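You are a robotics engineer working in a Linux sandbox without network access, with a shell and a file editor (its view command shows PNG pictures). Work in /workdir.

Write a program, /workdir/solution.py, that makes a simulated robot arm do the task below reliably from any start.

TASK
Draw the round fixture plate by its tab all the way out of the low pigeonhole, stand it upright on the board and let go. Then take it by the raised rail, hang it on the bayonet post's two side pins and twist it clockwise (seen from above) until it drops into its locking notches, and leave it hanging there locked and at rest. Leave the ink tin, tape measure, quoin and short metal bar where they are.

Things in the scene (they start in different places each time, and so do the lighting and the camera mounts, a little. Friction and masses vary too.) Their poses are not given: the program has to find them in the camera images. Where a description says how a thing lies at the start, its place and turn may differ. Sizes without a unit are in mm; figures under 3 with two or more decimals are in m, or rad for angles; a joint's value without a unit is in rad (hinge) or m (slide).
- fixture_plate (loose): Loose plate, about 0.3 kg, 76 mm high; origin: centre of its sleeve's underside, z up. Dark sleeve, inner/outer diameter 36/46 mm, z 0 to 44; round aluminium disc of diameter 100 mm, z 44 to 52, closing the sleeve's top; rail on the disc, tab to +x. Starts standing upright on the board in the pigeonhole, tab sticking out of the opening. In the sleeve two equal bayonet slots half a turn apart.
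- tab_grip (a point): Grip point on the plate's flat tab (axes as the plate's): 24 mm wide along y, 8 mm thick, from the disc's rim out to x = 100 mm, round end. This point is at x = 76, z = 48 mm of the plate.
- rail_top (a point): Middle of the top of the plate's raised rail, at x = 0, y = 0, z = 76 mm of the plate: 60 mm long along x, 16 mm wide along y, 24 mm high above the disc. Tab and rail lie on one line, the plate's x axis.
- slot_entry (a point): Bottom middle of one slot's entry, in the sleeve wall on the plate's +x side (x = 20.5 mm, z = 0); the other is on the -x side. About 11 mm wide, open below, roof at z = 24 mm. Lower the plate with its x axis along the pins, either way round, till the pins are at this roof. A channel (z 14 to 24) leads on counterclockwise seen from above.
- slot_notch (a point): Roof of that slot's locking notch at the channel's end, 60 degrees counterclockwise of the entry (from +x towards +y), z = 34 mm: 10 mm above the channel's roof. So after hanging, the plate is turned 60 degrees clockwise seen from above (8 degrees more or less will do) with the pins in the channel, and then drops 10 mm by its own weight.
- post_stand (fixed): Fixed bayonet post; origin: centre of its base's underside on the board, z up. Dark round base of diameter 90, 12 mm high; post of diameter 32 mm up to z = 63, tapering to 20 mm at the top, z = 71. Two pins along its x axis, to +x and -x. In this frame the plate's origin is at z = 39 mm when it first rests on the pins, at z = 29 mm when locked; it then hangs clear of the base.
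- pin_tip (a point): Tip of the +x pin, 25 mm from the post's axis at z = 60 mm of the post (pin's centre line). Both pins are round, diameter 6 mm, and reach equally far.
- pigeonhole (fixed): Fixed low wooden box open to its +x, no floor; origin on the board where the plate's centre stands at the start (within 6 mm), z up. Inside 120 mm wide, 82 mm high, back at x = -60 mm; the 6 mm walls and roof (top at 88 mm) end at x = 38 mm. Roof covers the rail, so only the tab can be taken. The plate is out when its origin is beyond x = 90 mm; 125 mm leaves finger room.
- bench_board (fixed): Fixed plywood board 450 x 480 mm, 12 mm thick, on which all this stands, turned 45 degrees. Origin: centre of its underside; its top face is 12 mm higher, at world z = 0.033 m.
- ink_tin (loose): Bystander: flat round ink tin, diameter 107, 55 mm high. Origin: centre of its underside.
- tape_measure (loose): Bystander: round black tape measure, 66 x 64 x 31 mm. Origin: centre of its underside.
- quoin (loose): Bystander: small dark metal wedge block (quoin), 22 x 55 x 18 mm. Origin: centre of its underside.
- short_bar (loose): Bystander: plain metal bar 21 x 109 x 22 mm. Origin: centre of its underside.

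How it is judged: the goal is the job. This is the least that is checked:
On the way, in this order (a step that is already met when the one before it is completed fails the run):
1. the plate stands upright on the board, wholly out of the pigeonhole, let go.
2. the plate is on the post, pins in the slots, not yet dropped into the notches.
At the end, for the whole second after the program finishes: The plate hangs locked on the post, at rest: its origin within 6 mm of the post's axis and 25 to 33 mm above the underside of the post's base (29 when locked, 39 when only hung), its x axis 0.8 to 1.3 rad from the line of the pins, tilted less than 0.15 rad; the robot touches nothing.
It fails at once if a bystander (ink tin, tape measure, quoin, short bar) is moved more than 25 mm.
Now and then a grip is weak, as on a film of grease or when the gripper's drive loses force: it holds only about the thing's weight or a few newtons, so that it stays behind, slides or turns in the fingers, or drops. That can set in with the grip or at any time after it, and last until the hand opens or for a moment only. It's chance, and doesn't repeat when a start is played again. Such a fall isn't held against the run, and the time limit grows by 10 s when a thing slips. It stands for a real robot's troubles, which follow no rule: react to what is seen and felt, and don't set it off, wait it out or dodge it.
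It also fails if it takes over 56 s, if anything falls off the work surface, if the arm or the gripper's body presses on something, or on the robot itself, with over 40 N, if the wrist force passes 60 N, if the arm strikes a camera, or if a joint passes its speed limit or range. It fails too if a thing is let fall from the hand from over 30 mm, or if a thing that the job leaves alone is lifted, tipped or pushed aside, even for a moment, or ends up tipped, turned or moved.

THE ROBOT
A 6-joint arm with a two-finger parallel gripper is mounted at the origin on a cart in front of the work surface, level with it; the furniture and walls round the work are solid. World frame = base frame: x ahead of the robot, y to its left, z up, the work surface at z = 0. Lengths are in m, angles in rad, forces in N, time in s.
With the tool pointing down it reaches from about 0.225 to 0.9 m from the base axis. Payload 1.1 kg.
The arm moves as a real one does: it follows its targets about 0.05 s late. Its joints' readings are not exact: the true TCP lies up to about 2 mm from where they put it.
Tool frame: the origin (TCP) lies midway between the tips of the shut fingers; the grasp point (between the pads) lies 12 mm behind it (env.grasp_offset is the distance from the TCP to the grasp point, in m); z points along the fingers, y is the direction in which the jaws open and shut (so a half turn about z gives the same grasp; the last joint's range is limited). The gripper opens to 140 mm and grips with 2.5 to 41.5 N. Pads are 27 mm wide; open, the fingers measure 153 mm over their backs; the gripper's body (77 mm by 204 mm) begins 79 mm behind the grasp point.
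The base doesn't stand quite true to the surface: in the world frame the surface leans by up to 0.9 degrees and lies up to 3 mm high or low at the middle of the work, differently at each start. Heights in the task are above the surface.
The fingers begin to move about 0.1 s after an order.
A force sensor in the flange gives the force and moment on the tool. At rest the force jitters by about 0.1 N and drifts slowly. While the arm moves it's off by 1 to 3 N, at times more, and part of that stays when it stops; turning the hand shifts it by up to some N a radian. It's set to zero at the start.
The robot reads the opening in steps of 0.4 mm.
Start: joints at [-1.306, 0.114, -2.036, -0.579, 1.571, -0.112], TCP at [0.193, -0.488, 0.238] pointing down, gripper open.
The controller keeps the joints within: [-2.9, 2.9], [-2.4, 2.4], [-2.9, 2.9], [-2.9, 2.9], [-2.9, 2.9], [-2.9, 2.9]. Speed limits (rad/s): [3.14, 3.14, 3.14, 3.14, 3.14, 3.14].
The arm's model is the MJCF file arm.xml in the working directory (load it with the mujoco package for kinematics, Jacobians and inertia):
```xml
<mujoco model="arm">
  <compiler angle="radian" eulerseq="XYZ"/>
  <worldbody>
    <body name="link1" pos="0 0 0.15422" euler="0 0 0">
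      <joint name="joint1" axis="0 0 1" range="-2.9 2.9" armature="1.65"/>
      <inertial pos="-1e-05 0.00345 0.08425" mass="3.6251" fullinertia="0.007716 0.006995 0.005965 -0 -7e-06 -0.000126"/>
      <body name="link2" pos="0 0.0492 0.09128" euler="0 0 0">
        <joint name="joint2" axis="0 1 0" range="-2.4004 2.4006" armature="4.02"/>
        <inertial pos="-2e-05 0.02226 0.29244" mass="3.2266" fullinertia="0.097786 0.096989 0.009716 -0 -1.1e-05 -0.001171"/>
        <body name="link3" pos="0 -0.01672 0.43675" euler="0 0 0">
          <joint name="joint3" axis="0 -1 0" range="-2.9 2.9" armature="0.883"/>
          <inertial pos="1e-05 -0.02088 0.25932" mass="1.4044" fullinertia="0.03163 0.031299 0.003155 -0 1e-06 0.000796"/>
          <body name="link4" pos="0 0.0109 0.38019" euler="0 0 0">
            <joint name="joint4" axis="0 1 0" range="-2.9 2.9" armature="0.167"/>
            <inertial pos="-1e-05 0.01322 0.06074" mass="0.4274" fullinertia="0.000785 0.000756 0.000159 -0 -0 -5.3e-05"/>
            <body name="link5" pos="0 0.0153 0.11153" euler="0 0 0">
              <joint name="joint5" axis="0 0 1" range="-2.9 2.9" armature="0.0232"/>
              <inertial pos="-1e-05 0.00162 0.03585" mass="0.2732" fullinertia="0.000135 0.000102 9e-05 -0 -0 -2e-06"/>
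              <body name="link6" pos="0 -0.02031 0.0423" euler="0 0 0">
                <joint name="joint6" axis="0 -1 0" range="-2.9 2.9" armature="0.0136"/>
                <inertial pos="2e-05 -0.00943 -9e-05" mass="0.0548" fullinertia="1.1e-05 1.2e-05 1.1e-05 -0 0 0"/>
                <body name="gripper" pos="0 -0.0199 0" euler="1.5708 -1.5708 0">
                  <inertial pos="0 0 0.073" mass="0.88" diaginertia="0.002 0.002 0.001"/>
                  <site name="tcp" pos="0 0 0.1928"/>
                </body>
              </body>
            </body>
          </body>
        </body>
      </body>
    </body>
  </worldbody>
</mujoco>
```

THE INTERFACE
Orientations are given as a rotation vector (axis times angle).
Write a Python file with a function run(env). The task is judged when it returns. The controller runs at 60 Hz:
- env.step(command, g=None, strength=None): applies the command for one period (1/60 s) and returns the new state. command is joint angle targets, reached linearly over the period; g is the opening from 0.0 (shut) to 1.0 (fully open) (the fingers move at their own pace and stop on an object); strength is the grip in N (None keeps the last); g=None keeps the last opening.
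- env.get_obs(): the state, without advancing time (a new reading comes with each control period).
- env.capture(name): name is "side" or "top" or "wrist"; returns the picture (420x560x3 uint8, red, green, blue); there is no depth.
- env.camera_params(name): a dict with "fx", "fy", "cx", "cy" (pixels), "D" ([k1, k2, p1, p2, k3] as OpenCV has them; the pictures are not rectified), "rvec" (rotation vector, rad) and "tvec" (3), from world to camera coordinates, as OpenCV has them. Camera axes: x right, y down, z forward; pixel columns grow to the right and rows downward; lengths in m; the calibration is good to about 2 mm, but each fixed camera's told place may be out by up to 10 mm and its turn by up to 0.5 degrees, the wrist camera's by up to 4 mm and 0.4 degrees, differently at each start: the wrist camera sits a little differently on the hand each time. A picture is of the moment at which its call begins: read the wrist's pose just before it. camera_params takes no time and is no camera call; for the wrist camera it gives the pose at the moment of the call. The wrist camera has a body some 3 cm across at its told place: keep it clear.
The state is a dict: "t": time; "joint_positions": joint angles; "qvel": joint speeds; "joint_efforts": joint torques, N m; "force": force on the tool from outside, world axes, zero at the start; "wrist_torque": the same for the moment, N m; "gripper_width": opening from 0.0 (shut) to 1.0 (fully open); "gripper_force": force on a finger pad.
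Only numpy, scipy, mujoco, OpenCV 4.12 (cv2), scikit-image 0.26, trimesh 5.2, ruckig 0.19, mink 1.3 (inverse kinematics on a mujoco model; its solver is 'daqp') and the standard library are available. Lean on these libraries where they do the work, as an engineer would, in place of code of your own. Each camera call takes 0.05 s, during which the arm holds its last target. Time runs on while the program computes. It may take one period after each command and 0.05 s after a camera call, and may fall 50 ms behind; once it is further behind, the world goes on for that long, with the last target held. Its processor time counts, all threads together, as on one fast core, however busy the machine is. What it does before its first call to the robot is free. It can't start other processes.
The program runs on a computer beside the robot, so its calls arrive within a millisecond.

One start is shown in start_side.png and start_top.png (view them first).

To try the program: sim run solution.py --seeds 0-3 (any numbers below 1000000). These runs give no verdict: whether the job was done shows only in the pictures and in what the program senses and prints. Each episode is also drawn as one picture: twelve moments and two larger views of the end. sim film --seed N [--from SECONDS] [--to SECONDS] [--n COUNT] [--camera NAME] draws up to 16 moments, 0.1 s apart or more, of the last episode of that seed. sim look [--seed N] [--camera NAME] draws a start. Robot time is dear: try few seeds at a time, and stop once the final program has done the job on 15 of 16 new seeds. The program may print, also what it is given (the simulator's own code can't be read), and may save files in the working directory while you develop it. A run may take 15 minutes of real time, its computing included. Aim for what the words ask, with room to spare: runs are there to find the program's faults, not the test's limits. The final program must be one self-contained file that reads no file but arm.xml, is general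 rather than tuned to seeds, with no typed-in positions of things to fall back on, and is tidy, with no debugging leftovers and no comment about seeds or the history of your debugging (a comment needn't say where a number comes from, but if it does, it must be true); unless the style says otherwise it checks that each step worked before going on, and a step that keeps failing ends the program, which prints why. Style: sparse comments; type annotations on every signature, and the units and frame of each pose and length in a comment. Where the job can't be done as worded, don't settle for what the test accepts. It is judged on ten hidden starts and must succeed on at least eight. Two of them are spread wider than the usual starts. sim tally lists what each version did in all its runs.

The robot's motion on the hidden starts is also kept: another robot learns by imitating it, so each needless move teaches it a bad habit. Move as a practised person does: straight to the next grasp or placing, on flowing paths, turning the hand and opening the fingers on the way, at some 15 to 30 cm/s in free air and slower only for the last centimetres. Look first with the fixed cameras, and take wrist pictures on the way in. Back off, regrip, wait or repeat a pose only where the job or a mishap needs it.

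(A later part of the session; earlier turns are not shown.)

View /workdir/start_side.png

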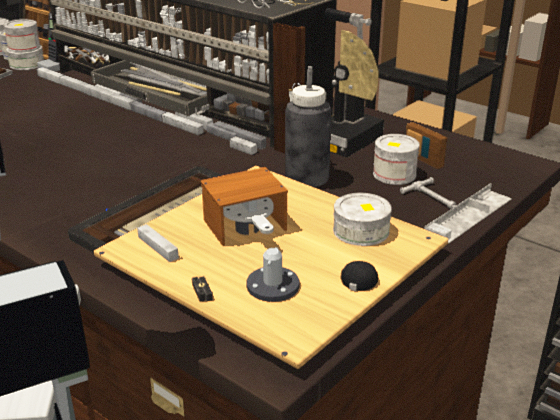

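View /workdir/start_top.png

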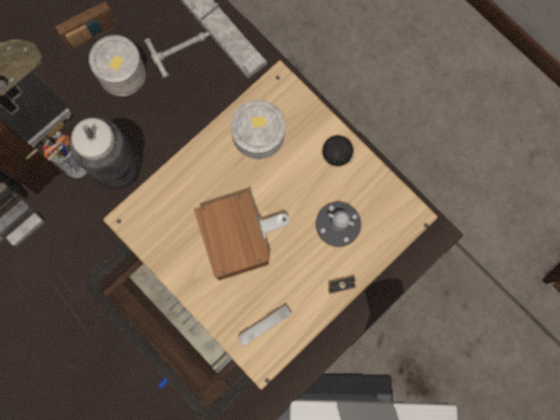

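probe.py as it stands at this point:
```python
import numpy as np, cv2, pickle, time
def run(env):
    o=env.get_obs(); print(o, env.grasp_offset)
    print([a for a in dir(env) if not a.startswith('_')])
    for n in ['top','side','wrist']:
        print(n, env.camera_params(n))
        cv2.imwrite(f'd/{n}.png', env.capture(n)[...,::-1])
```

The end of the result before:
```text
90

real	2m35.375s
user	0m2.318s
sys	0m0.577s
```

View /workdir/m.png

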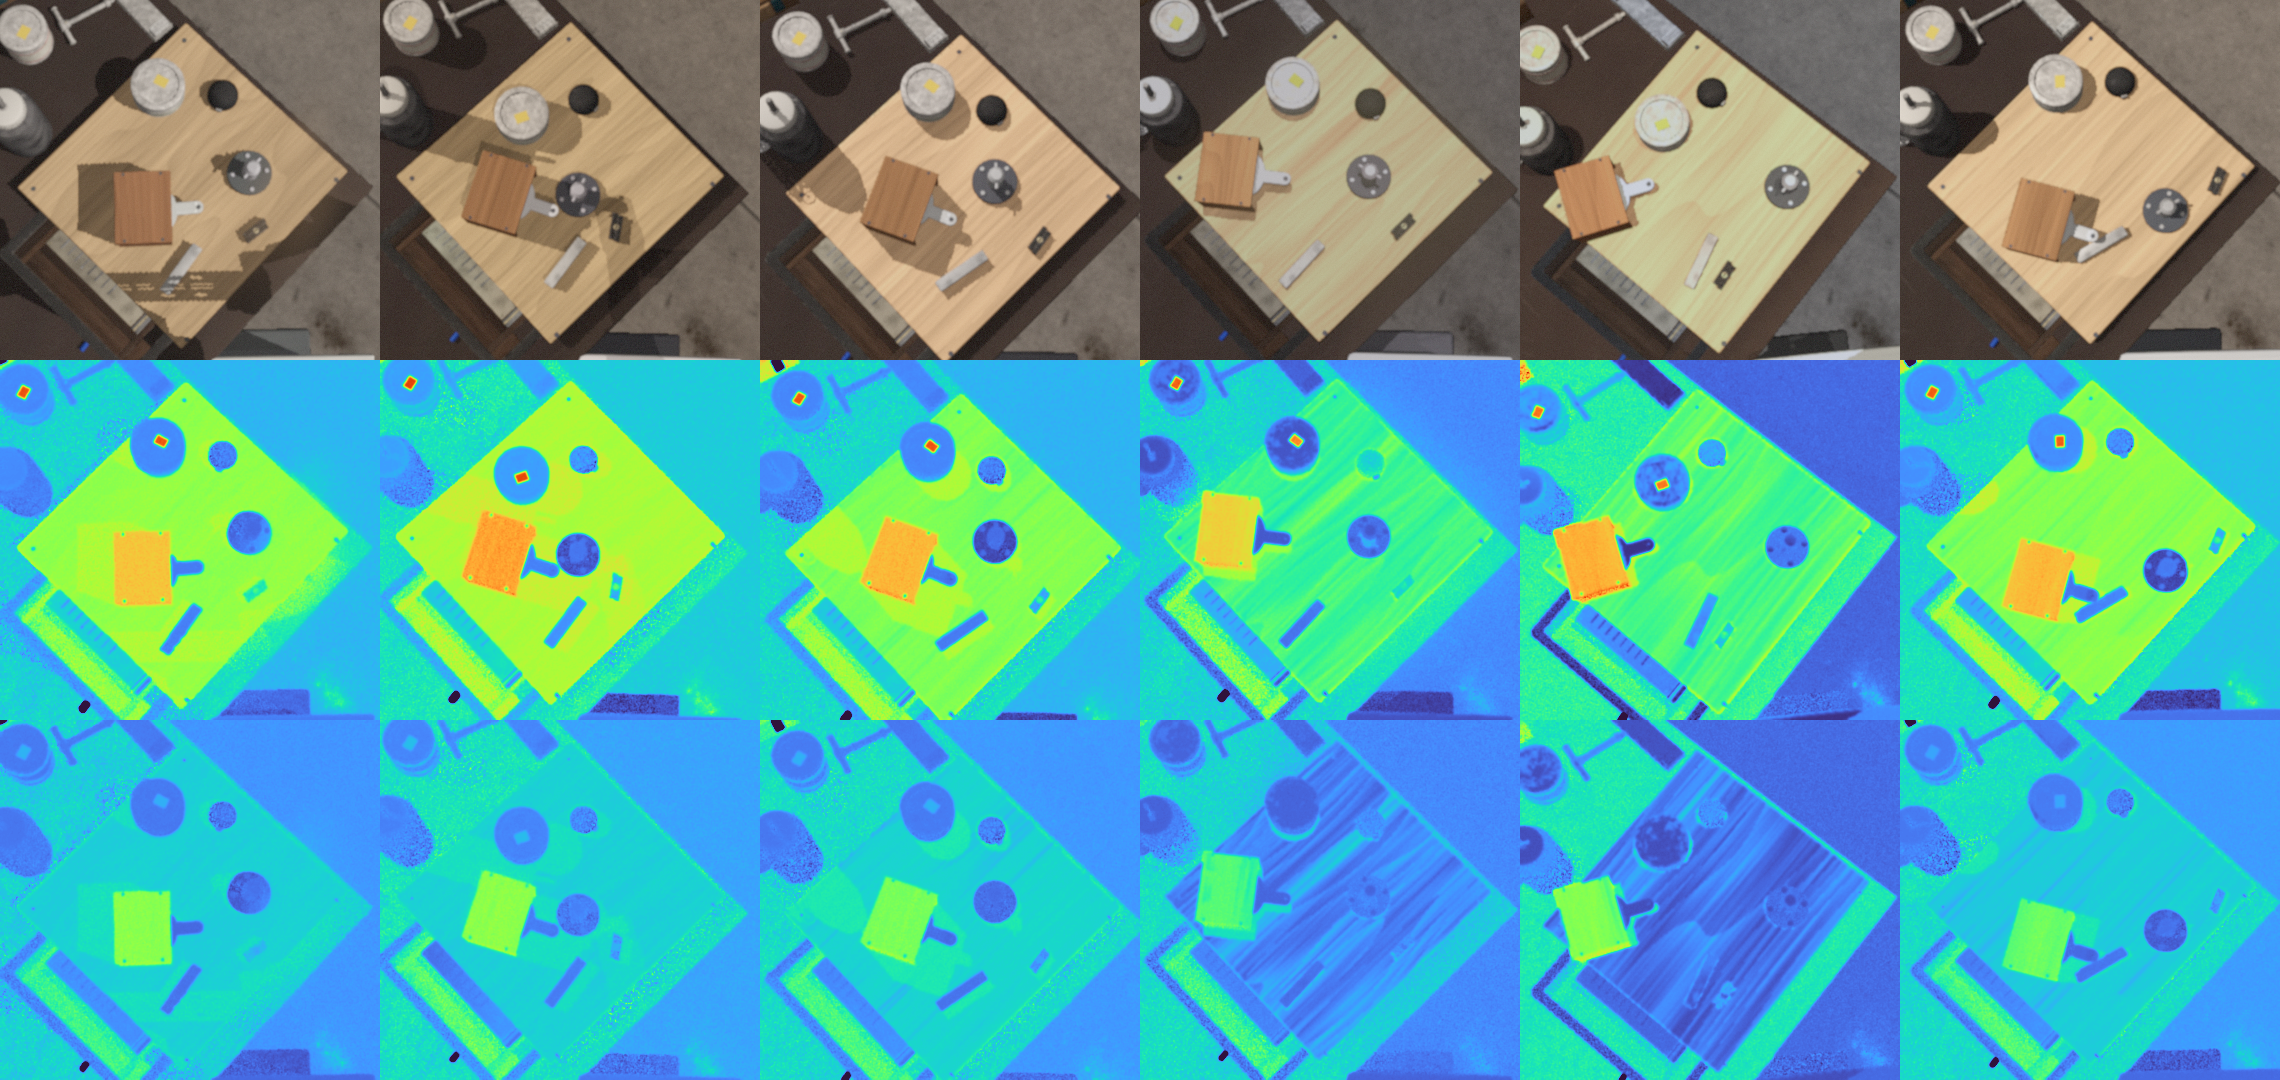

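```bash
cd /workdir; cat > p1.py <<'E'
"""Draw the fixture plate out of its pigeonhole and lock it on the bayonet post.

Lengths are in m, angles in rad, forces in N, times in s. A Pose is (x, y, z, yaw) in the
world frame: of a thing's origin, or of the TCP with the tool pointing down.
"""
from __future__ import annotations

from dataclasses import dataclass, replace
from typing import Any, Callable, Iterator, Sequence

import cv2
import mujoco
import numpy as np
from scipy.interpolate import CubicSpline
from scipy.ndimage import gaussian_filter1d, map_coordinates
from scipy.optimize import least_squares
from scipy.spatial.transform import Rotation

Array = np.ndarray
Pose = np.ndarray
Shape = Callable[[Array], Array]  # points (..., 2) in a thing's frame -> signed distance, m

cv2.setNumThreads(1)

BOARD_Z = 0.033  # m, world: nominal height of the board's top face
# m, plate frame
SLEEVE_R, DISC_R, DISC_LOW, DISC_TOP, RAIL_TOP = 0.023, 0.050, 0.044, 0.052, 0.076
TAB_HALF, TAB_END, TAB_GRIP_X = 0.012, 0.100, 0.076
# m, post frame
BASE_R, BASE_TOP, POST_R, CAP_R, POST_TOP = 0.045, 0.012, 0.016, 0.010, 0.071
PIN_REACH, PIN_Z, HUNG_Z, LOCKED_Z = 0.025, 0.060, 0.039, 0.029
# m, pigeonhole frame
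BOX_BACK, BOX_FRONT, BOX_HALF, BOX_WALL, BOX_TOP = -0.066, 0.038, 0.066, 0.006, 0.088


class Failure(Exception):
    """A step could not be done."""


# ---------------------------------------------------------------- plane geometry

def wrap(angle: float, period: float = 2 * np.pi) -> float:
    return (angle + period / 2) % period - period / 2


def turn(yaw: float) -> Array:
    c, s = np.cos(yaw), np.sin(yaw)
    return np.array([[c, -s, 0.0], [s, c, 0.0], [0.0, 0.0, 1.0]])


def to_world(pose: Pose, points: Array) -> Array:
    """Points (..., 3), m, from the pose's frame to the world."""
    return points @ turn(pose[3]).T + pose[:3]


def to_local(pose: Pose, points: Array) -> Array:
    """Points (..., 2), m, from the world's xy plane to the pose's."""
    return (points - pose[:2]) @ turn(pose[3])[:2, :2]


def compose(pose: Pose, offset: Sequence[float]) -> Pose:
    """The world pose of an offset (x, y, z, yaw) given in the pose's frame."""
    return np.append(to_world(pose, np.asarray(offset[:3])), pose[3] + offset[3])


def relative(pose: Pose, other: Pose) -> Array:
    """The other pose (x, y, z, yaw) in the first one's frame."""
    return np.append((other[:3] - pose[:3]) @ turn(pose[3]), other[3] - pose[3])


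def disc(radius: float) -> Shape:
    return lambda p: np.hypot(p[..., 0], p[..., 1]) - radius


def block(x0: float, x1: float, y0: float, y1: float, rounding: float = 0.0) -> Shape:
    def distance(p: Array) -> Array:
        dx = np.abs(p[..., 0] - (x0 + x1) / 2) - (x1 - x0) / 2 + rounding
        dy = np.abs(p[..., 1] - (y0 + y1) / 2) - (y1 - y0) / 2 + rounding
        outside = np.hypot(np.maximum(dx, 0), np.maximum(dy, 0))
        return outside + np.minimum(np.maximum(dx, dy), 0) - rounding
    return distance


# Outlines seen from above: m, each in its thing's frame.
BOARD = block(-0.225, 0.225, -0.240, 0.240)
ROOF = block(BOX_BACK, BOX_FRONT, -BOX_HALF, BOX_HALF)
TAB = block(0.030, TAB_END, -TAB_HALF, TAB_HALF, TAB_HALF)
RAIL = block(-0.030, 0.030, -0.008, 0.008)
TIN, TAPE = disc(0.0535), disc(0.033)
BAR = block(-0.0105, 0.0105, -0.0545, 0.0545)
QUOIN = block(-0.011, 0.011, -0.0275, 0.0275)


def plate_shape(p: Array) -> Array:
    return np.minimum(disc(DISC_R)(p), TAB(p))


@dataclass
class Bystander:
    pose: Pose
    shape: Shape
    height: float  # m above the board


@dataclass
class Scene:
    board: Pose  # centre of its top face
    box: Pose
    plate: Pose
    post: Pose
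    bystanders: list[Bystander]


# ---------------------------------------------------------------- vision

class View:
    """A picture and the camera that took it."""

    def __init__(self, image: Array, params: dict[str, Any]) -> None:
        self.focal = np.array([params["fx"], params["fy"]])  # pixels
        self.centre = np.array([params["cx"], params["cy"]])  # pixels
        self.distortion = np.asarray(params["D"], float)
        self.rotation = Rotation.from_rotvec(params["rvec"]).as_matrix()  # world to camera
        self.shift = np.array(params["tvec"], float)  # m, camera frame
        self.colour = cv2.GaussianBlur(image.astype(np.float32), (0, 0), 0.7)
        red, green, blue = cv2.split(np.log(self.colour + 4))
        # Colour ratios hardly change in shadows.
        self.yellow = (red + green) / 2 - blue
        self.red = red - green
        self.light = (red + green + blue) / 3

    def project(self, points: Array) -> Array:
        """World points (..., 3), m, to pixels."""
        p = points @ self.rotation.T + self.shift
        x, y = p[..., 0] / p[..., 2], p[..., 1] / p[..., 2]
        k1, k2, p1, p2, k3 = self.distortion
        r2 = x * x + y * y
        gain = 1 + r2 * (k1 + r2 * (k2 + r2 * k3)) + 2 * (p1 * y + p2 * x)
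        return np.stack([x * gain + p2 * r2, y * gain + p1 * r2], -1) * self.focal + self.centre


def sample(channel: Array, pixels: Array) -> Array:
    """Values at pixels (rows, columns, 2); NaN outside the picture."""
    return cv2.remap(channel, pixels.astype(np.float32), None, cv2.INTER_LINEAR,
                     borderMode=cv2.BORDER_CONSTANT, borderValue=(np.nan,) * 3)


class Chart:
    """A square of the world's xy plane, onto which a view is mapped to search for outlines."""

    def __init__(self, view: View, centre: Array, half: float, cell: float) -> None:
        self.view, self.cell = view, cell  # cell: m
        self.xy = self.grid(half) + centre[:2]  # m, world

    def grid(self, half: float) -> Array:
        n = int(np.ceil(half / self.cell))
        ticks = np.arange(-n, n + 1) * self.cell
        return np.stack(np.meshgrid(ticks, ticks, indexing="ij"), -1)

    def layer(self, channel: Array, height: float) -> Array:
        """The channel as it lies on the plane `height` m above the board."""
        points = np.dstack([self.xy, np.full(self.xy.shape[:2], BOARD_Z + height)])
        return np.nan_to_num(sample(channel, self.view.project(points)))

    def contrast(self, layer: Array, shape: Shape, reach: float, yaw: float) -> Array:
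        """For each place of the shape, the layer's mean inside it less the mean round it."""
        distance = shape(self.grid(reach + 5 * self.cell) @ turn(yaw)[:2, :2]) / self.cell
        inside = np.clip(0.5 - distance, 0, 1)
        rim = np.clip(4.5 - distance, 0, 1) - inside
        kernel = (inside / inside.sum() - rim / rim.sum()).astype(np.float32)
        return cv2.filter2D(layer, -1, kernel, borderType=cv2.BORDER_CONSTANT)

    def best(self, scores: Callable[[float], Array], yaws: Sequence[float]) -> tuple[Pose, float]:
        found = []
        for yaw in yaws:
            _, score, _, (j, i) = cv2.minMaxLoc(scores(yaw))
            found.append((np.array([*self.xy[i, j], BOARD_Z, yaw]), score))
        return max(found, key=lambda item: item[1])

    def find(self, channel: Array, shape: Shape, reach: float, height: float,
             yaws: Sequence[float] = (0.0,)) -> tuple[Pose, float]:
        layer = self.layer(channel, height)
        return self.best(lambda yaw: self.contrast(layer, shape, reach, yaw), yaws)


def silhouette(view: View, pose: Pose, shape: Shape, heights: Sequence[float],
               margin: float = 0.0) -> Array:
    """Picture mask of a convex outline grown by `margin`, swept between heights (m, its frame)."""
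    angles = np.linspace(0, 2 * np.pi, 180, endpoint=False)
    rays = np.column_stack([np.cos(angles), np.sin(angles)])
    radii = np.full((len(rays), 1), 0.4)
    for _ in range(12):
        radii -= shape(rays * radii)[:, None] - margin
    points = np.vstack([np.column_stack([rays * radii, np.full(len(rays), z)]) for z in heights])
    hull = cv2.convexHull(np.round(view.project(to_world(pose, points))).astype(np.int32))
    return cv2.fillConvexPoly(np.zeros(view.light.shape, np.uint8), hull, 1) > 0


def sure(name: str, found: tuple[Pose, float], least: float) -> Pose:
    if found[1] < least:
        raise Failure(f"cannot find the {name} in the top picture")
    return found[0]


def find_board(top: View) -> Pose:
    wood = ((top.colour[..., 0] + top.colour[..., 1]) / 2 - top.colour[..., 2]).clip(0, 255)
    _, mask = cv2.threshold(wood.astype(np.uint8), 0, 1, cv2.THRESH_OTSU)
    eye, axis = -top.shift @ top.rotation, top.rotation[2]
    chart = Chart(top, eye + axis * (BOARD_Z - eye[2]) / axis[2], 0.5, 0.005)
    found = chart.find(mask.astype(np.float32), BOARD, 0.33, 0.0, (np.pi / 4, -np.pi / 4))
    return sure("board", found, 0.4)


def greyness(top: View, board: Pose) -> Array:
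    """1 where something on the board is grey, 0 where it has the colour of wood."""
    on_board = silhouette(top, board, BOARD, [0.0], -0.004)
    return np.clip((np.median(top.yellow[on_board]) - top.yellow) / 0.22, 0, 1) * on_board


def survey(top: View) -> Scene:
    """Rough world poses of everything on the board, from the top camera."""
    board = find_board(top)
    chart = Chart(top, board, 0.33, 0.003)
    grey = greyness(top, board)
    on_board = silhouette(top, board, BOARD, [0.0], -0.006)
    brown = np.clip((top.red - np.median(top.red[on_board])) / 0.25, 0, 1)
    brown *= top.yellow > np.median(top.yellow[on_board])

    def find_box(area: Chart, yaws: Array) -> tuple[Pose, float]:
        roof, tab = area.layer(brown, BOX_TOP), area.layer(grey, DISC_TOP)
        return area.best(lambda yaw: area.contrast(roof, ROOF, 0.095, yaw)
                         + 0.3 * area.contrast(tab, TAB, TAB_END, yaw), yaws)

    box, _ = find_box(Chart(top, board, 0.36, 0.005), np.radians(np.arange(0, 360, 12)))
    box = sure("pigeonhole", find_box(Chart(top, box, 0.13, 0.002),
                                      box[3] + np.radians(np.arange(-9, 10, 1.5))), 0.5)
    plate = sure("tab", Chart(top, box, 0.13, 0.002).find(
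        grey * silhouette(top, box, block(-0.01, 0.11, -0.04, 0.04), [DISC_TOP]), plate_shape,
        TAB_END, DISC_TOP, [box[3]]), 0.0)
    plate = box.copy()
    on_board &= ~silhouette(top, box, ROOF, [0.0, BOX_TOP], 0.003)
    on_board &= ~silhouette(top, box, disc(DISC_R), [DISC_LOW, DISC_TOP], 0.005)
    on_board &= ~silhouette(top, box, block(-0.01, TAB_END, -TAB_HALF, TAB_HALF), [DISC_TOP], 0.005)

    def take(name: str, channel: Array, shape: Shape, reach: float, height: float,
             yaws: Sequence[float] = (0.0,)) -> Bystander:
        channel = channel * on_board
        pose, _ = chart.find(channel, shape, reach, 0.7 * height, yaws)
        near = pose[3] + np.radians(np.arange(-9, 10, 3)) if len(yaws) > 1 else yaws
        found = Chart(top, pose, reach + 0.02, 0.0015).find(channel, shape, reach, 0.7 * height, near)
        SC[name]=found[1]
        pose = sure(name, found, 0.15)
        on_board[silhouette(top, pose, shape, [0.0, height], 0.003)] = False
        return Bystander(pose, shape, height)

    # Shadows are dark too, but yellower than the lit board.
    dark = np.clip(np.median(top.light[on_board]) - top.light, 0, 0.8) / 0.8
    dark *= np.clip((np.median(top.yellow[on_board]) - top.yellow + 0.03) / 0.09, 0, 1)
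    half_turn = np.radians(np.arange(0, 180, 15))
    tin = take("ink tin", grey, TIN, 0.054, 0.055)
    post = take("post", grey, disc(BASE_R), BASE_R, BASE_TOP).pose
    tape = take("tape measure", dark, TAPE, 0.033, 0.031)
    bar = take("short bar", grey, BAR, 0.056, 0.022, half_turn)
    quoin = take("quoin", dark, QUOIN, 0.030, 0.018, half_turn)
    return Scene(board, box, plate, post, [tin, tape, bar, quoin])
SC={}
E
cat > t1.py <<'E'
import sys,time,pickle; from p1 import *
P={'fx': 699.97, 'fy': 699.97, 'cx': 272.7, 'cy': 219.9, 'D': [0.0741, 0,0,0,0], 'rvec': [ 2.11973293, -2.12153195,  0.19207711], 'tvec': [0.21462382, 0.50985626, 1.32422486]}
np.set_printoptions(precision=3,suppress=True)
out=[];S={}
for s in range(1,91):
    im=cv2.imread(f'tops/{s}.png'); t=time.process_time(); v=View(im[...,::-1],P)
    try: sc=survey(v)
    except Failure as e: print(s,e); out.append(im[40:400,80:460]); continue
    S[s]=(sc.board,sc.box,sc.post,[b.pose for b in sc.bystanders])
    print(s,'%.2f'%(time.process_time()-t),sc.board[[0,1,3]],sc.box[[0,1,3]],relative(sc.box,sc.post)[:2],np.array(list(SC.values())))
    for pose,sh,h in [(sc.board,BOARD,0),(sc.box,ROOF,.088),(sc.box,block(-.01,.1,-.012,.012),.052),(sc.post,disc(.045),.012)]+[(b.pose,b.shape,b.height*.7) for b in sc.bystanders]:
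        c,_=cv2.findContours(silhouette(v,pose,sh,[h]).astype(np.uint8),0,1); cv2.drawContours(im,c,-1,(0,0,255) if pose is sc.post else (255,0,0),1)
    out.append(im[40:400,80:460])
pickle.dump(S,open('scenes.pk','wb'))
for k in range(2): cv2.imwrite(f'm{k}.png',cv2.resize(np.vstack([np.hstack(out[45*k+i:45*k+i+9]) for i in range(0,45,9)]),None,fx=.65,fy=.65,interpolation=cv2.INTER_AREA))
E
python3 t1.py
```

View /workdir/m0.png

View /workdir/m1.png

```text
1 0.38 [0.533 0.229 0.785] [0.527 0.434 5.   ] [0.199 0.151] [0.678 0.408 0.812 0.733 0.728]
2 0.36 [0.523 0.219 0.785] [0.419 0.301 4.477] [0.214 0.084] [0.627 0.905 0.788 0.726 0.719]
3 0.36 [0.523 0.209 0.785] [0.451 0.269 4.791] [0.151 0.044] [0.635 0.897 0.784 0.778 0.651]
4 0.36 [0.488 0.224 0.785] [0.505 0.408 4.529] [0.229 0.103] [0.598 0.868 0.79  0.764 0.638]
5 0.36 [0.508 0.219 0.785] [0.516 0.411 4.608] [0.307 0.032] [0.636 0.875 0.747 0.752 0.615]
6 0.35 [0.528 0.224 0.785] [0.518 0.396 4.581] [0.249 0.034] [0.62  0.841 0.627 0.791 0.508]
7 0.35 [0.528 0.239 0.785] [0.534 0.442 4.555] [0.38 0.04] [0.626 0.862 0.828 0.731 0.678]
8 0.35 [0.508 0.224 0.785] [0.472 0.426 4.974] [ 0.353 -0.067] [0.631 0.855 0.748 0.68  0.561]
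9 0.34 [0.513 0.204 0.785] [0.482 0.336 4.869] [0.265 0.017] [0.644 0.882 0.78  0.784 0.647]
10 0.36 [0.513 0.239 0.785] [0.482 0.312 4.529] [0.203 0.046] [0.602 0.879 0.743 0.762 0.565]
11 0.36 [0.493 0.214 0.785] [0.458 0.299 4.372] [0.141 0.104] [0.621 0.887 0.807 0.73  0.705]
12 0.35 [0.513 0.229 0.785] [0.493 0.426 4.451] [0.384 0.11 ] [0.518 0.875 0.776 0.766 0.645]
13 0.36 [0.533 0.209 0.785] [0.552 0.409 4.529] [0.093 0.175] [0.676 0.387 0.807 0.748 0.562]
14 0.36 [0.498 0.219 0.785] [0.446 0.306 4.948] [0.208 0.084] [0.612 0.902 0.798 0.71  0.671]
15 0.36 [0.513 0.209 0.785] [0.514 0.411 4.451] [0.365 0.052] [0.557 0.796 0.593 0.716 0.478]
16 0.37 [0.523 0.209 0.785] [0.55  0.349 4.581] [0.221 0.052] [0.648 0.901 0.779 0.774 0.628]
17 0.36 [0.528 0.214 0.785] [0.548 0.319 4.634] [0.003 0.138] [0.645 0.437 0.777 0.713 0.589]
18 0.36 [0.513 0.209 0.785] [0.436 0.286 4.451] [0.179 0.076] [0.601 0.893 0.79  0.745 0.631]
19 0.37 [0.508 0.224 0.785] [0.481 0.332 4.451] [0.185 0.104] [0.63  0.896 0.776 0.741 0.628]
20 0.35 [0.518 0.234 0.785] [0.445 0.292 4.765] [0.162 0.234] [0.651 0.452 0.2   0.712 0.209]
21 0.36 [0.498 0.234 0.785] [0.518 0.409 4.398] [0.355 0.129] [0.59  0.887 0.695 0.759 0.65 ]
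22 0.36 [0.498 0.214 0.785] [0.483 0.304 4.869] [ 0.146 -0.006] [0.625 0.851 0.74  0.714 0.561]
23 0.36 [0.523 0.239 0.785] [0.47  0.337 4.424] [0.123 0.05 ] [0.496 0.887 0.823 0.719 0.724]
24 0.36 [0.523 0.204 0.785] [0.434 0.309 4.686] [0.148 0.078] [0.621 0.831 0.789 0.762 0.648]
25 cannot find the pigeonhole in the top picture
26 0.36 [0.508 0.224 0.785] [0.409 0.276 4.869] [0.242 0.132] [0.602 0.897 0.75  0.733 0.578]
27 0.37 [0.528 0.234 0.785] [0.552 0.277 4.555] [0.221 0.056] [0.619 0.893 0.797 0.745 0.666]
28 0.36 [0.513 0.239 0.785] [0.525 0.441 4.503] [0.372 0.008] [0.636 0.888 0.806 0.739 0.656]
29 0.36 [0.493 0.214 0.785] [0.437 0.281 4.529] [-0.046  0.239] [0.638 0.481 0.788 0.776 0.648]
30 0.36 [0.523 0.214 0.785] [0.537 0.317 4.765] [0.283 0.012] [0.621 0.895 0.817 0.705 0.691]
31 0.35 [0.518 0.229 0.785] [0.518 0.266 4.66 ] [0.229 0.013] [0.641 0.892 0.78  0.731 0.677]
32 0.37 [0.508 0.229 0.785] [0.481 0.379 4.634] [0.22  0.053] [0.61  0.861 0.781 0.721 0.659]
33 0.37 [0.488 0.204 0.785] [0.422 0.334 4.555] [0.199 0.167] [0.58  0.883 0.798 0.743 0.66 ]
34 0.36 [0.528 0.219 0.785] [0.49  0.419 4.817] [0.32  0.071] [0.578 0.758 0.623 0.722 0.382]
35 0.37 [0.513 0.224 0.785] [0.401 0.291 5.027] [0.147 0.138] [0.571 0.864 0.695 0.73  0.477]
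36 0.36 [0.498 0.204 0.785] [0.505 0.261 4.608] [0.12  0.117] [0.608 0.877 0.669 0.75  0.52 ]
37 0.36 [0.503 0.214 0.785] [0.505 0.394 4.922] [ 0.291 -0.036] [0.528 0.87  0.772 0.749 0.677]
38 0.36 [ 0.473  0.239 -0.785] [0.446 0.272 4.686] [-0.009  0.273] [0.624 0.376 0.438 0.73  0.666]
39 0.35 [0.528 0.204 0.785] [0.509 0.339 4.634] [0.213 0.167] [0.588 0.866 0.78  0.747 0.625]
40 0.37 [ 0.473  0.249 -0.785] [0.544 0.386 4.294] [0.099 0.203] [0.616 0.409 0.534 0.748 0.663]
41 0.36 [0.488 0.219 0.785] [0.523 0.41  4.922] [ 0.354 -0.068] [0.562 0.886 0.699 0.752 0.596]
42 0.36 [0.493 0.224 0.785] [0.498 0.389 4.791] [0.332 0.011] [0.628 0.869 0.655 0.736 0.534]
43 0.37 [0.518 0.214 0.785] [0.43  0.323 4.974] [0.285 0.004] [0.633 0.897 0.768 0.778 0.647]
44 0.36 [0.513 0.209 0.785] [0.488 0.276 5.053] [0.062 0.194] [0.637 0.527 0.804 0.759 0.68 ]
45 0.37 [0.498 0.224 0.785] [0.471 0.289 4.948] [ 0.152 -0.012] [0.632 0.88  0.807 0.752 0.692]
46 0.37 [0.523 0.204 0.785] [0.477 0.346 4.791] [0.161 0.062] [0.61  0.856 0.776 0.747 0.687]
47 0.36 [0.518 0.204 0.785] [0.523 0.403 4.555] [0.092 0.19 ] [0.654 0.44  0.809 0.698 0.702]
48 0.38 [0.498 0.214 0.785] [0.474 0.341 4.922] [0.231 0.13 ] [0.648 0.896 0.777 0.752 0.625]
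49 0.34 [0.508 0.204 0.785] [0.509 0.329 4.765] [0.198 0.127] [0.612 0.873 0.78  0.747 0.634]
50 0.36 [0.508 0.214 0.785] [0.53  0.408 5.027] [ 0.3   -0.072] [0.503 0.898 0.816 0.749 0.702]
51 0.30 [0.523 0.239 0.785] [0.526 0.339 4.477] [0.183 0.083] [0.631 0.895 0.786 0.759 0.653]
52 0.28 [0.513 0.224 0.785] [0.436 0.317 4.398] [0.178 0.194] [0.485 0.896 0.814 0.758 0.623]
53 0.34 [0.518 0.199 0.785] [0.486 0.389 4.974] [0.218 0.045] [0.628 0.884 0.843 0.73  0.625]
54 0.26 [0.508 0.224 0.785] [0.539 0.307 4.739] [ 0.242 -0.021] [0.535 0.875 0.674 0.774 0.481]
55 0.28 [ 0.518  0.229 -0.785] [0.508 0.434 4.686] [0.199 0.213] [0.671 0.427 0.462 0.719 0.669]
56 0.36 [0.508 0.229 0.785] [0.485 0.299 4.922] [0.25  0.015] [0.64  0.891 0.791 0.768 0.674]
57 0.37 [0.493 0.204 0.785] [0.505 0.302 4.555] [ 0.232 -0.045] [0.606 0.891 0.782 0.725 0.64 ]
58 0.37 [0.523 0.244 0.785] [0.501 0.439 4.477] [0.314 0.078] [0.603 0.868 0.696 0.759 0.596]
59 0.35 [0.498 0.234 0.785] [0.492 0.426 4.712] [ 0.297 -0.066] [0.592 0.886 0.781 0.701 0.619]
60 0.28 [0.518 0.204 0.785] [0.433 0.286 5.053] [0.125 0.261] [0.657 0.419 0.741 0.727 0.652]
61 0.26 [0.523 0.204 0.785] [0.432 0.294 4.948] [0.244 0.083] [0.625 0.853 0.801 0.73  0.653]
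62 0.27 [0.498 0.219 0.785] [0.509 0.407 4.581] [0.261 0.001] [0.498 0.894 0.796 0.721 0.653]
63 0.26 [0.503 0.204 0.785] [0.504 0.407 4.686] [0.266 0.055] [0.57  0.859 0.749 0.784 0.588]
64 0.26 [0.493 0.199 0.785] [0.511 0.379 4.66 ] [0.364 0.028] [0.638 0.894 0.763 0.726 0.628]
65 cannot find the pigeonhole in the top picture
66 0.28 [0.513 0.214 0.785] [0.538 0.399 4.817] [0.268 0.06 ] [0.644 0.863 0.285 0.785 0.641]
67 0.28 [0.508 0.199 0.785] [0.452 0.269 4.555] [0.091 0.124] [0.616 0.882 0.78  0.798 0.668]
68 cannot find the pigeonhole in the top picture
69 0.27 [0.503 0.229 0.785] [0.511 0.339 4.896] [0.07  0.163] [0.63  0.526 0.721 0.744 0.582]
70 0.27 [0.513 0.244 0.785] [0.446 0.319 5.027] [0.178 0.102] [0.504 0.84  0.708 0.764 0.585]
71 0.28 [0.528 0.219 0.785] [0.438 0.286 4.765] [0.146 0.131] [0.602 0.715 0.694 0.776 0.28 ]
72 0.28 [0.513 0.234 0.785] [0.528 0.367 4.424] [0.29  0.056] [0.606 0.872 0.779 0.739 0.59 ]
73 0.27 [0.498 0.234 0.785] [0.475 0.284 5.157] [0.192 0.084] [0.619 0.901 0.791 0.743 0.689]
74 0.27 [0.513 0.209 0.785] [0.551 0.389 4.765] [0.114 0.132] [0.67  0.507 0.841 0.693 0.663]
75 0.34 [0.493 0.229 0.785] [0.417 0.319 5.   ] [0.195 0.068] [0.562 0.885 0.768 0.772 0.674]
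76 0.35 [0.528 0.209 0.785] [0.55  0.416 4.843] [ 0.243 -0.028] [0.599 0.878 0.841 0.74  0.697]
77 0.33 [0.528 0.224 0.785] [0.536 0.401 4.634] [ 0.229 -0.019] [0.542 0.888 0.796 0.77  0.686]
78 0.26 [0.498 0.224 0.785] [0.43  0.331 4.948] [0.158 0.098] [0.61  0.894 0.783 0.674 0.675]
79 0.26 [0.493 0.234 0.785] [0.51  0.292 4.372] [-0.013  0.165] [0.628 0.392 0.765 0.73  0.562]
80 0.28 [0.483 0.234 0.785] [0.444 0.392 4.896] [0.326 0.019] [0.621 0.882 0.798 0.75  0.666]
81 0.28 [0.528 0.214 0.785] [0.43  0.256 4.791] [0.178 0.163] [0.613 0.882 0.751 0.765 0.53 ]
82 0.27 [0.518 0.229 0.785] [0.553 0.421 5.027] [ 0.36  -0.155] [0.634 0.877 0.771 0.792 0.616]
83 0.27 [0.533 0.204 0.785] [0.462 0.291 4.581] [0.196 0.129] [0.58  0.8   0.641 0.674 0.473]
84 0.27 [0.493 0.219 0.785] [0.516 0.423 4.922] [ 0.334 -0.01 ] [0.608 0.889 0.817 0.746 0.689]
85 0.29 [0.513 0.219 0.785] [0.511 0.341 4.712] [ 0.294 -0.013] [0.603 0.879 0.703 0.747 0.599]
86 0.26 [0.528 0.214 0.785] [0.45  0.304 4.608] [-0.002  0.262] [0.665 0.364 0.801 0.695 0.473]
87 0.26 [0.518 0.239 0.785] [0.511 0.426 4.765] [ 0.284 -0.014] [0.503 0.9   0.807 0.737 0.69 ]
88 0.26 [0.498 0.219 0.785] [0.505 0.362 4.896] [ 0.285 -0.089] [0.622 0.887 0.812 0.716 0.673]
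89 0.29 [0.508 0.224 0.785] [0.488 0.366 4.424] [0.301 0.082] [0.63  0.899 0.801 0.708 0.675]
90 0.30 [0.518 0.234 0.785] [0.439 0.317 4.66 ] [0.152 0.126] [0.586 0.774 0.668 0.75  0.458]
```

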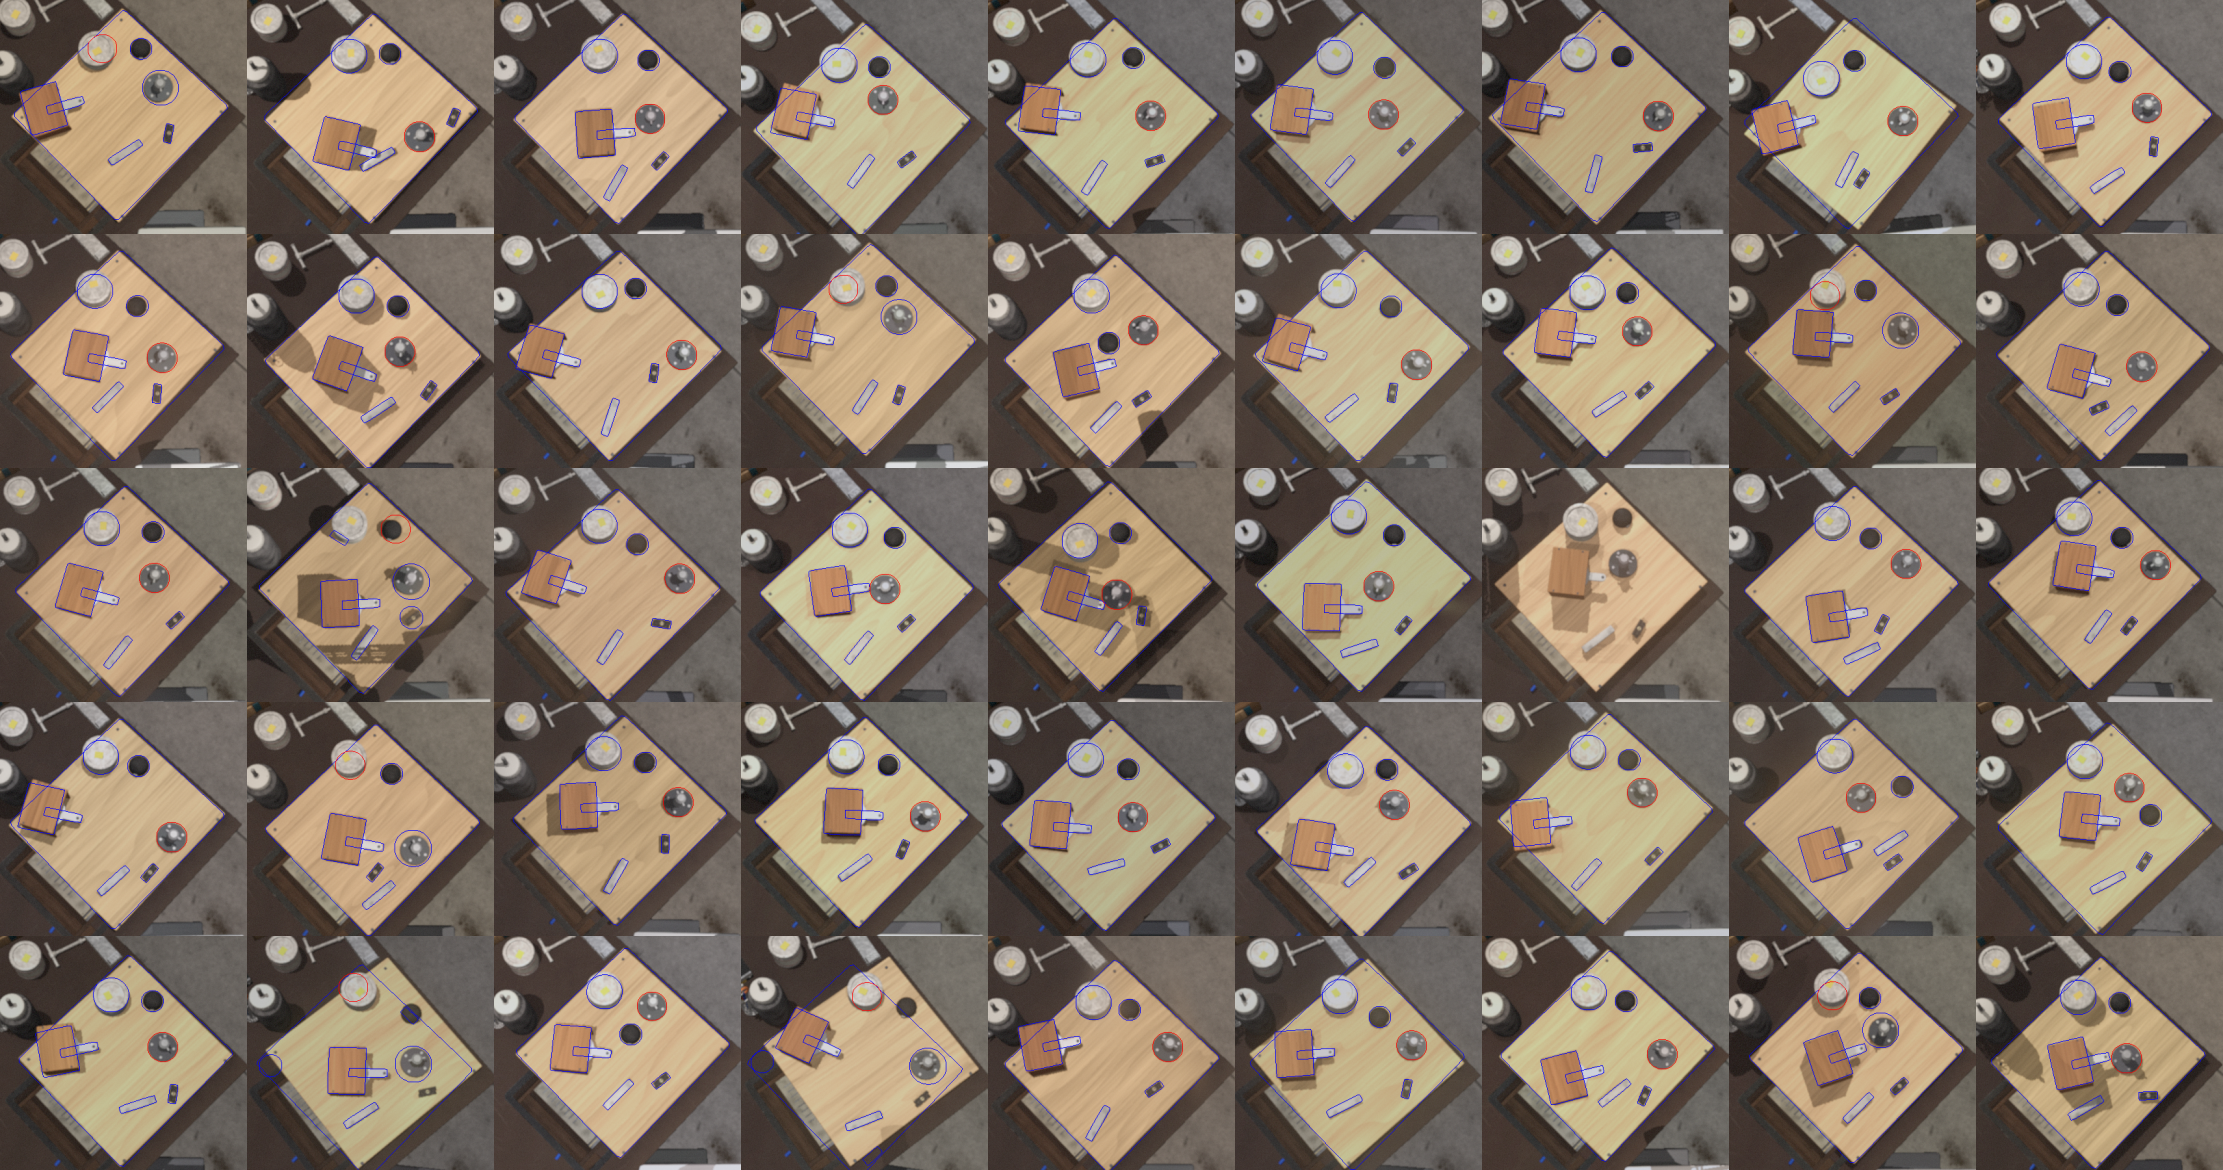

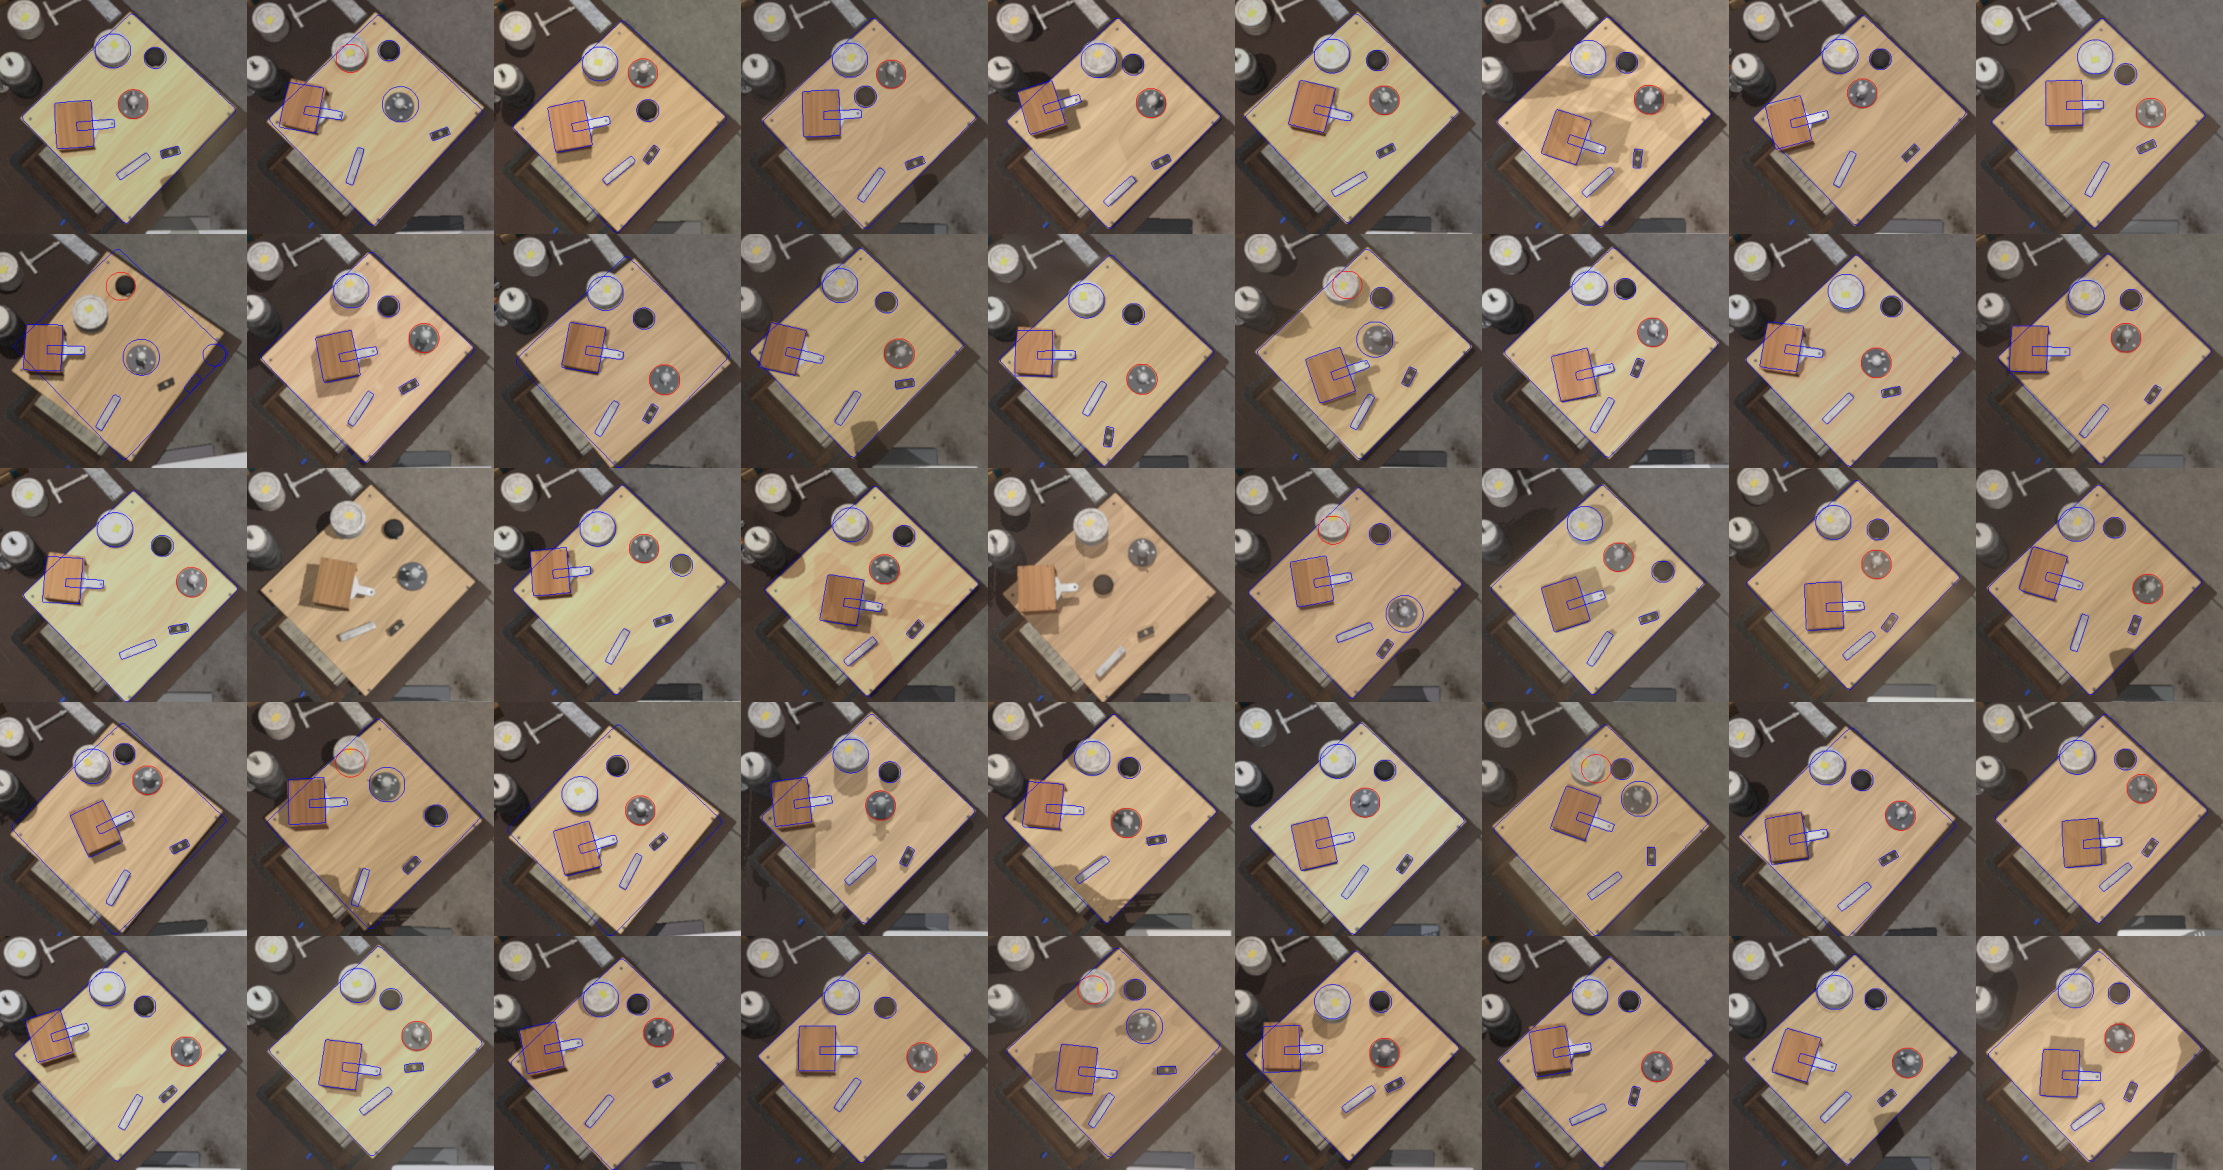

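```bash
cd /workdir; python3 - <<'E'
s=open('p1.py').read()
a=s.index('    plate = sure("tab"'); b=s.index('    on_board &= ~silhouette(top, box, ROOF')
s=s[:a]+s[b:]
s=s.replace('Scene(board, box, plate, post','Scene(board, box, box.copy(), post')
s=s.replace('''    tin = take("ink tin", grey, TIN, 0.054, 0.055)
    post = take("post", grey, disc(BASE_R), BASE_R, BASE_TOP).pose
''','''    pale = np.clip((top.light - np.median(top.light[on_board]) + 0.6) / 0.4, 0, 1)
    post = take("post", grey * (1 - 0.5 * pale), disc(BASE_R), BASE_R, BASE_TOP).pose
    tin = take("ink tin", grey, TIN, 0.054, 0.055)
''')
s=s.replace('''    brown = np.clip((top.red - np.median(top.red[on_board])) / 0.25, 0, 1)
    brown *= top.yellow > np.median(top.yellow[on_board])
''','''    brown = top.red + top.yellow
    brown = np.clip((brown - np.median(brown[on_board]) - 0.05) / 0.3, 0, 1)
''')
open('p1.py','w').write(s)
E
sed -i 's/^    print(s,.%.2f.*/    r=np.array(list(SC.values())); RR.append(r); (r<[.45,.35,.55,.6,.35]).any() and print(s,r)/; s/^out=\[\];/RR=[];out=[];/' t1.py; echo 'print(np.percentile(RR,[0,5,50],axis=0))' >> t1.py; python3 t1.py
cat > pr.py <<'E'

import pickle
class Kin:
    def __init__(s):
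        s.m=mujoco.MjModel.from_xml_path('arm.xml'); s.d=mujoco.MjData(s.m)
    def fk(s,q):
        s.d.qpos[:]=q; mujoco.mj_kinematics(s.m,s.d); mujoco.mj_comPos(s.m,s.d)
        return s.d.site_xpos[0].copy(), s.d.site_xmat[0].reshape(3,3).copy()
    def ik(s,pose,q):
        R=turn(pose[3])@np.diag([1.,-1,-1]); J=np.zeros((6,6))
        for _ in range(4):
            p,r=s.fk(q); mujoco.mj_jacSite(s.m,s.d,J[:3],J[3:],0)
            q=q+np.linalg.solve(J,np.r_[pose[:3]-p,Rotation.from_matrix(R@r.T).as_rotvec()])
        return q
def run(env):
    k=Kin(); rec=[]; log=[]
    def cap(n):
        o=env.get_obs(); P=env.camera_params(n); im=env.capture(n); rec.append((n,im,P,o,k.fk(o['joint_positions']))); return View(im,P)
    sc=survey(cap('top')); cap('wrist'); cap('side')
    st={'q':env.get_obs()['joint_positions']}; p,r=k.fk(st['q']); st['p']=np.r_[p,np.arctan2(r[1,0],r[0,0])]
    def go(goal,T,g=None,shot=-1):
        a=st['p']; n=int(T*60)
        for i in range(1,n+1):
            u=i/n; st['p']=a+(goal-a)*u**3*(10-15*u+6*u*u); st['q']=k.ik(st['p'],st['q']); o=env.step(st['q'],g,40); log.append((o,st['p'],k.fk(o['joint_positions'])[0]))
            if i==int(shot*n): cap('wrist')
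    yaw=wrap(sc.box[3]+np.pi)
    g=sc.post+[0,-.04,.15,0]; g[3]=yaw-.6; go(g,2.5,shot=.75); cap('wrist')
    g=compose(sc.box,[.085,0,.115,0]); g[3]=yaw; go(g,1.3,.45); cap('wrist'); go(g,.3); cap('wrist')
    go(g,1.0,0.0); cap('wrist')
    import os; i=len([f for f in os.listdir('d') if f.endswith('pk')])
    pickle.dump((rec,log,sc.box,sc.post),open(f'd/p_{sc.box[0]:.4f}.pk','wb')); print(sc.box,sc.post,sc.board)
E
cat p1.py pr.py > probe.py; sim run probe.py --seeds 20-23; ls d
```

```text
38 [0.676 0.465 0.438 0.73  0.666]
40 [0.69  0.573 0.534 0.748 0.663]
66 [0.716 0.644 0.285 0.785 0.641]
71 [0.435 0.602 0.694 0.776 0.28 ]
[[0.435 0.465 0.285 0.674 0.28 ]
 [0.55  0.493 0.625 0.696 0.473]
 [0.676 0.606 0.78  0.745 0.644]]
seed 20: ran (6.95 s, 0.15 s of it while the program computed)
  peaks (forces smoothed over 0.04 s; joint_speed as a share of its limit): {'wrist_N': 2.92, 'joint_speed': 0.34}
  printed:
    [0.42540229 0.26147614 0.033      4.76474886] [0.50590229 0.06547614 0.033      0.        ] [0.49840229 0.19147614 0.033      0.78539816]
seed 21: ran (7.06 s, 0.26 s of it while the program computed)
  peaks (forces smoothed over 0.04 s; joint_speed as a share of its limit): {'wrist_N': 2.82, 'joint_speed': 0.31}
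  printed:
    [0.52648482 0.39914458 0.033      4.42440965] [0.54998482 0.01114458 0.033      0.        ] [0.50648482 0.21214458 0.033      0.78539816]
seed 22: ran (6.9 s, 0.1 s of it while the program computed)
  peaks (forces smoothed over 0.04 s; joint_speed as a share of its limit): {'wrist_N': 3.24, 'joint_speed': 0.4}
  printed:
    [0.48570466 0.29371108 0.033      4.84328867] [0.49970466 0.14471108 0.033      0.        ] [0.49370466 0.20171108 0.033      0.78539816]
seed 23: ran (7.0 s, 0.2 s of it while the program computed)
  peaks (forces smoothed over 0.04 s; joint_speed as a share of its limit): {'wrist_N': 3.24, 'joint_speed': 0.43}
  printed:
    [0.44440585 0.30158381 0.033      4.45058959] [0.46090585 0.16358381 0.033      0.        ] [0.50140585 0.19958381 0.033      0.78539816]
seed 20 drawn, picture: /workdir/pics/film_5_20.png
seed 21 drawn, picture: /workdir/pics/film_5_21.png
seed 22 drawn, picture: /workdir/pics/film_5_22.png
seed 23 drawn, picture: /workdir/pics/film_5_23.png
4 run
p_0.4254.pk
p_0.4444.pk
p_0.4857.pk
p_0.5265.pk
side.png
top.png
wrist.png
```

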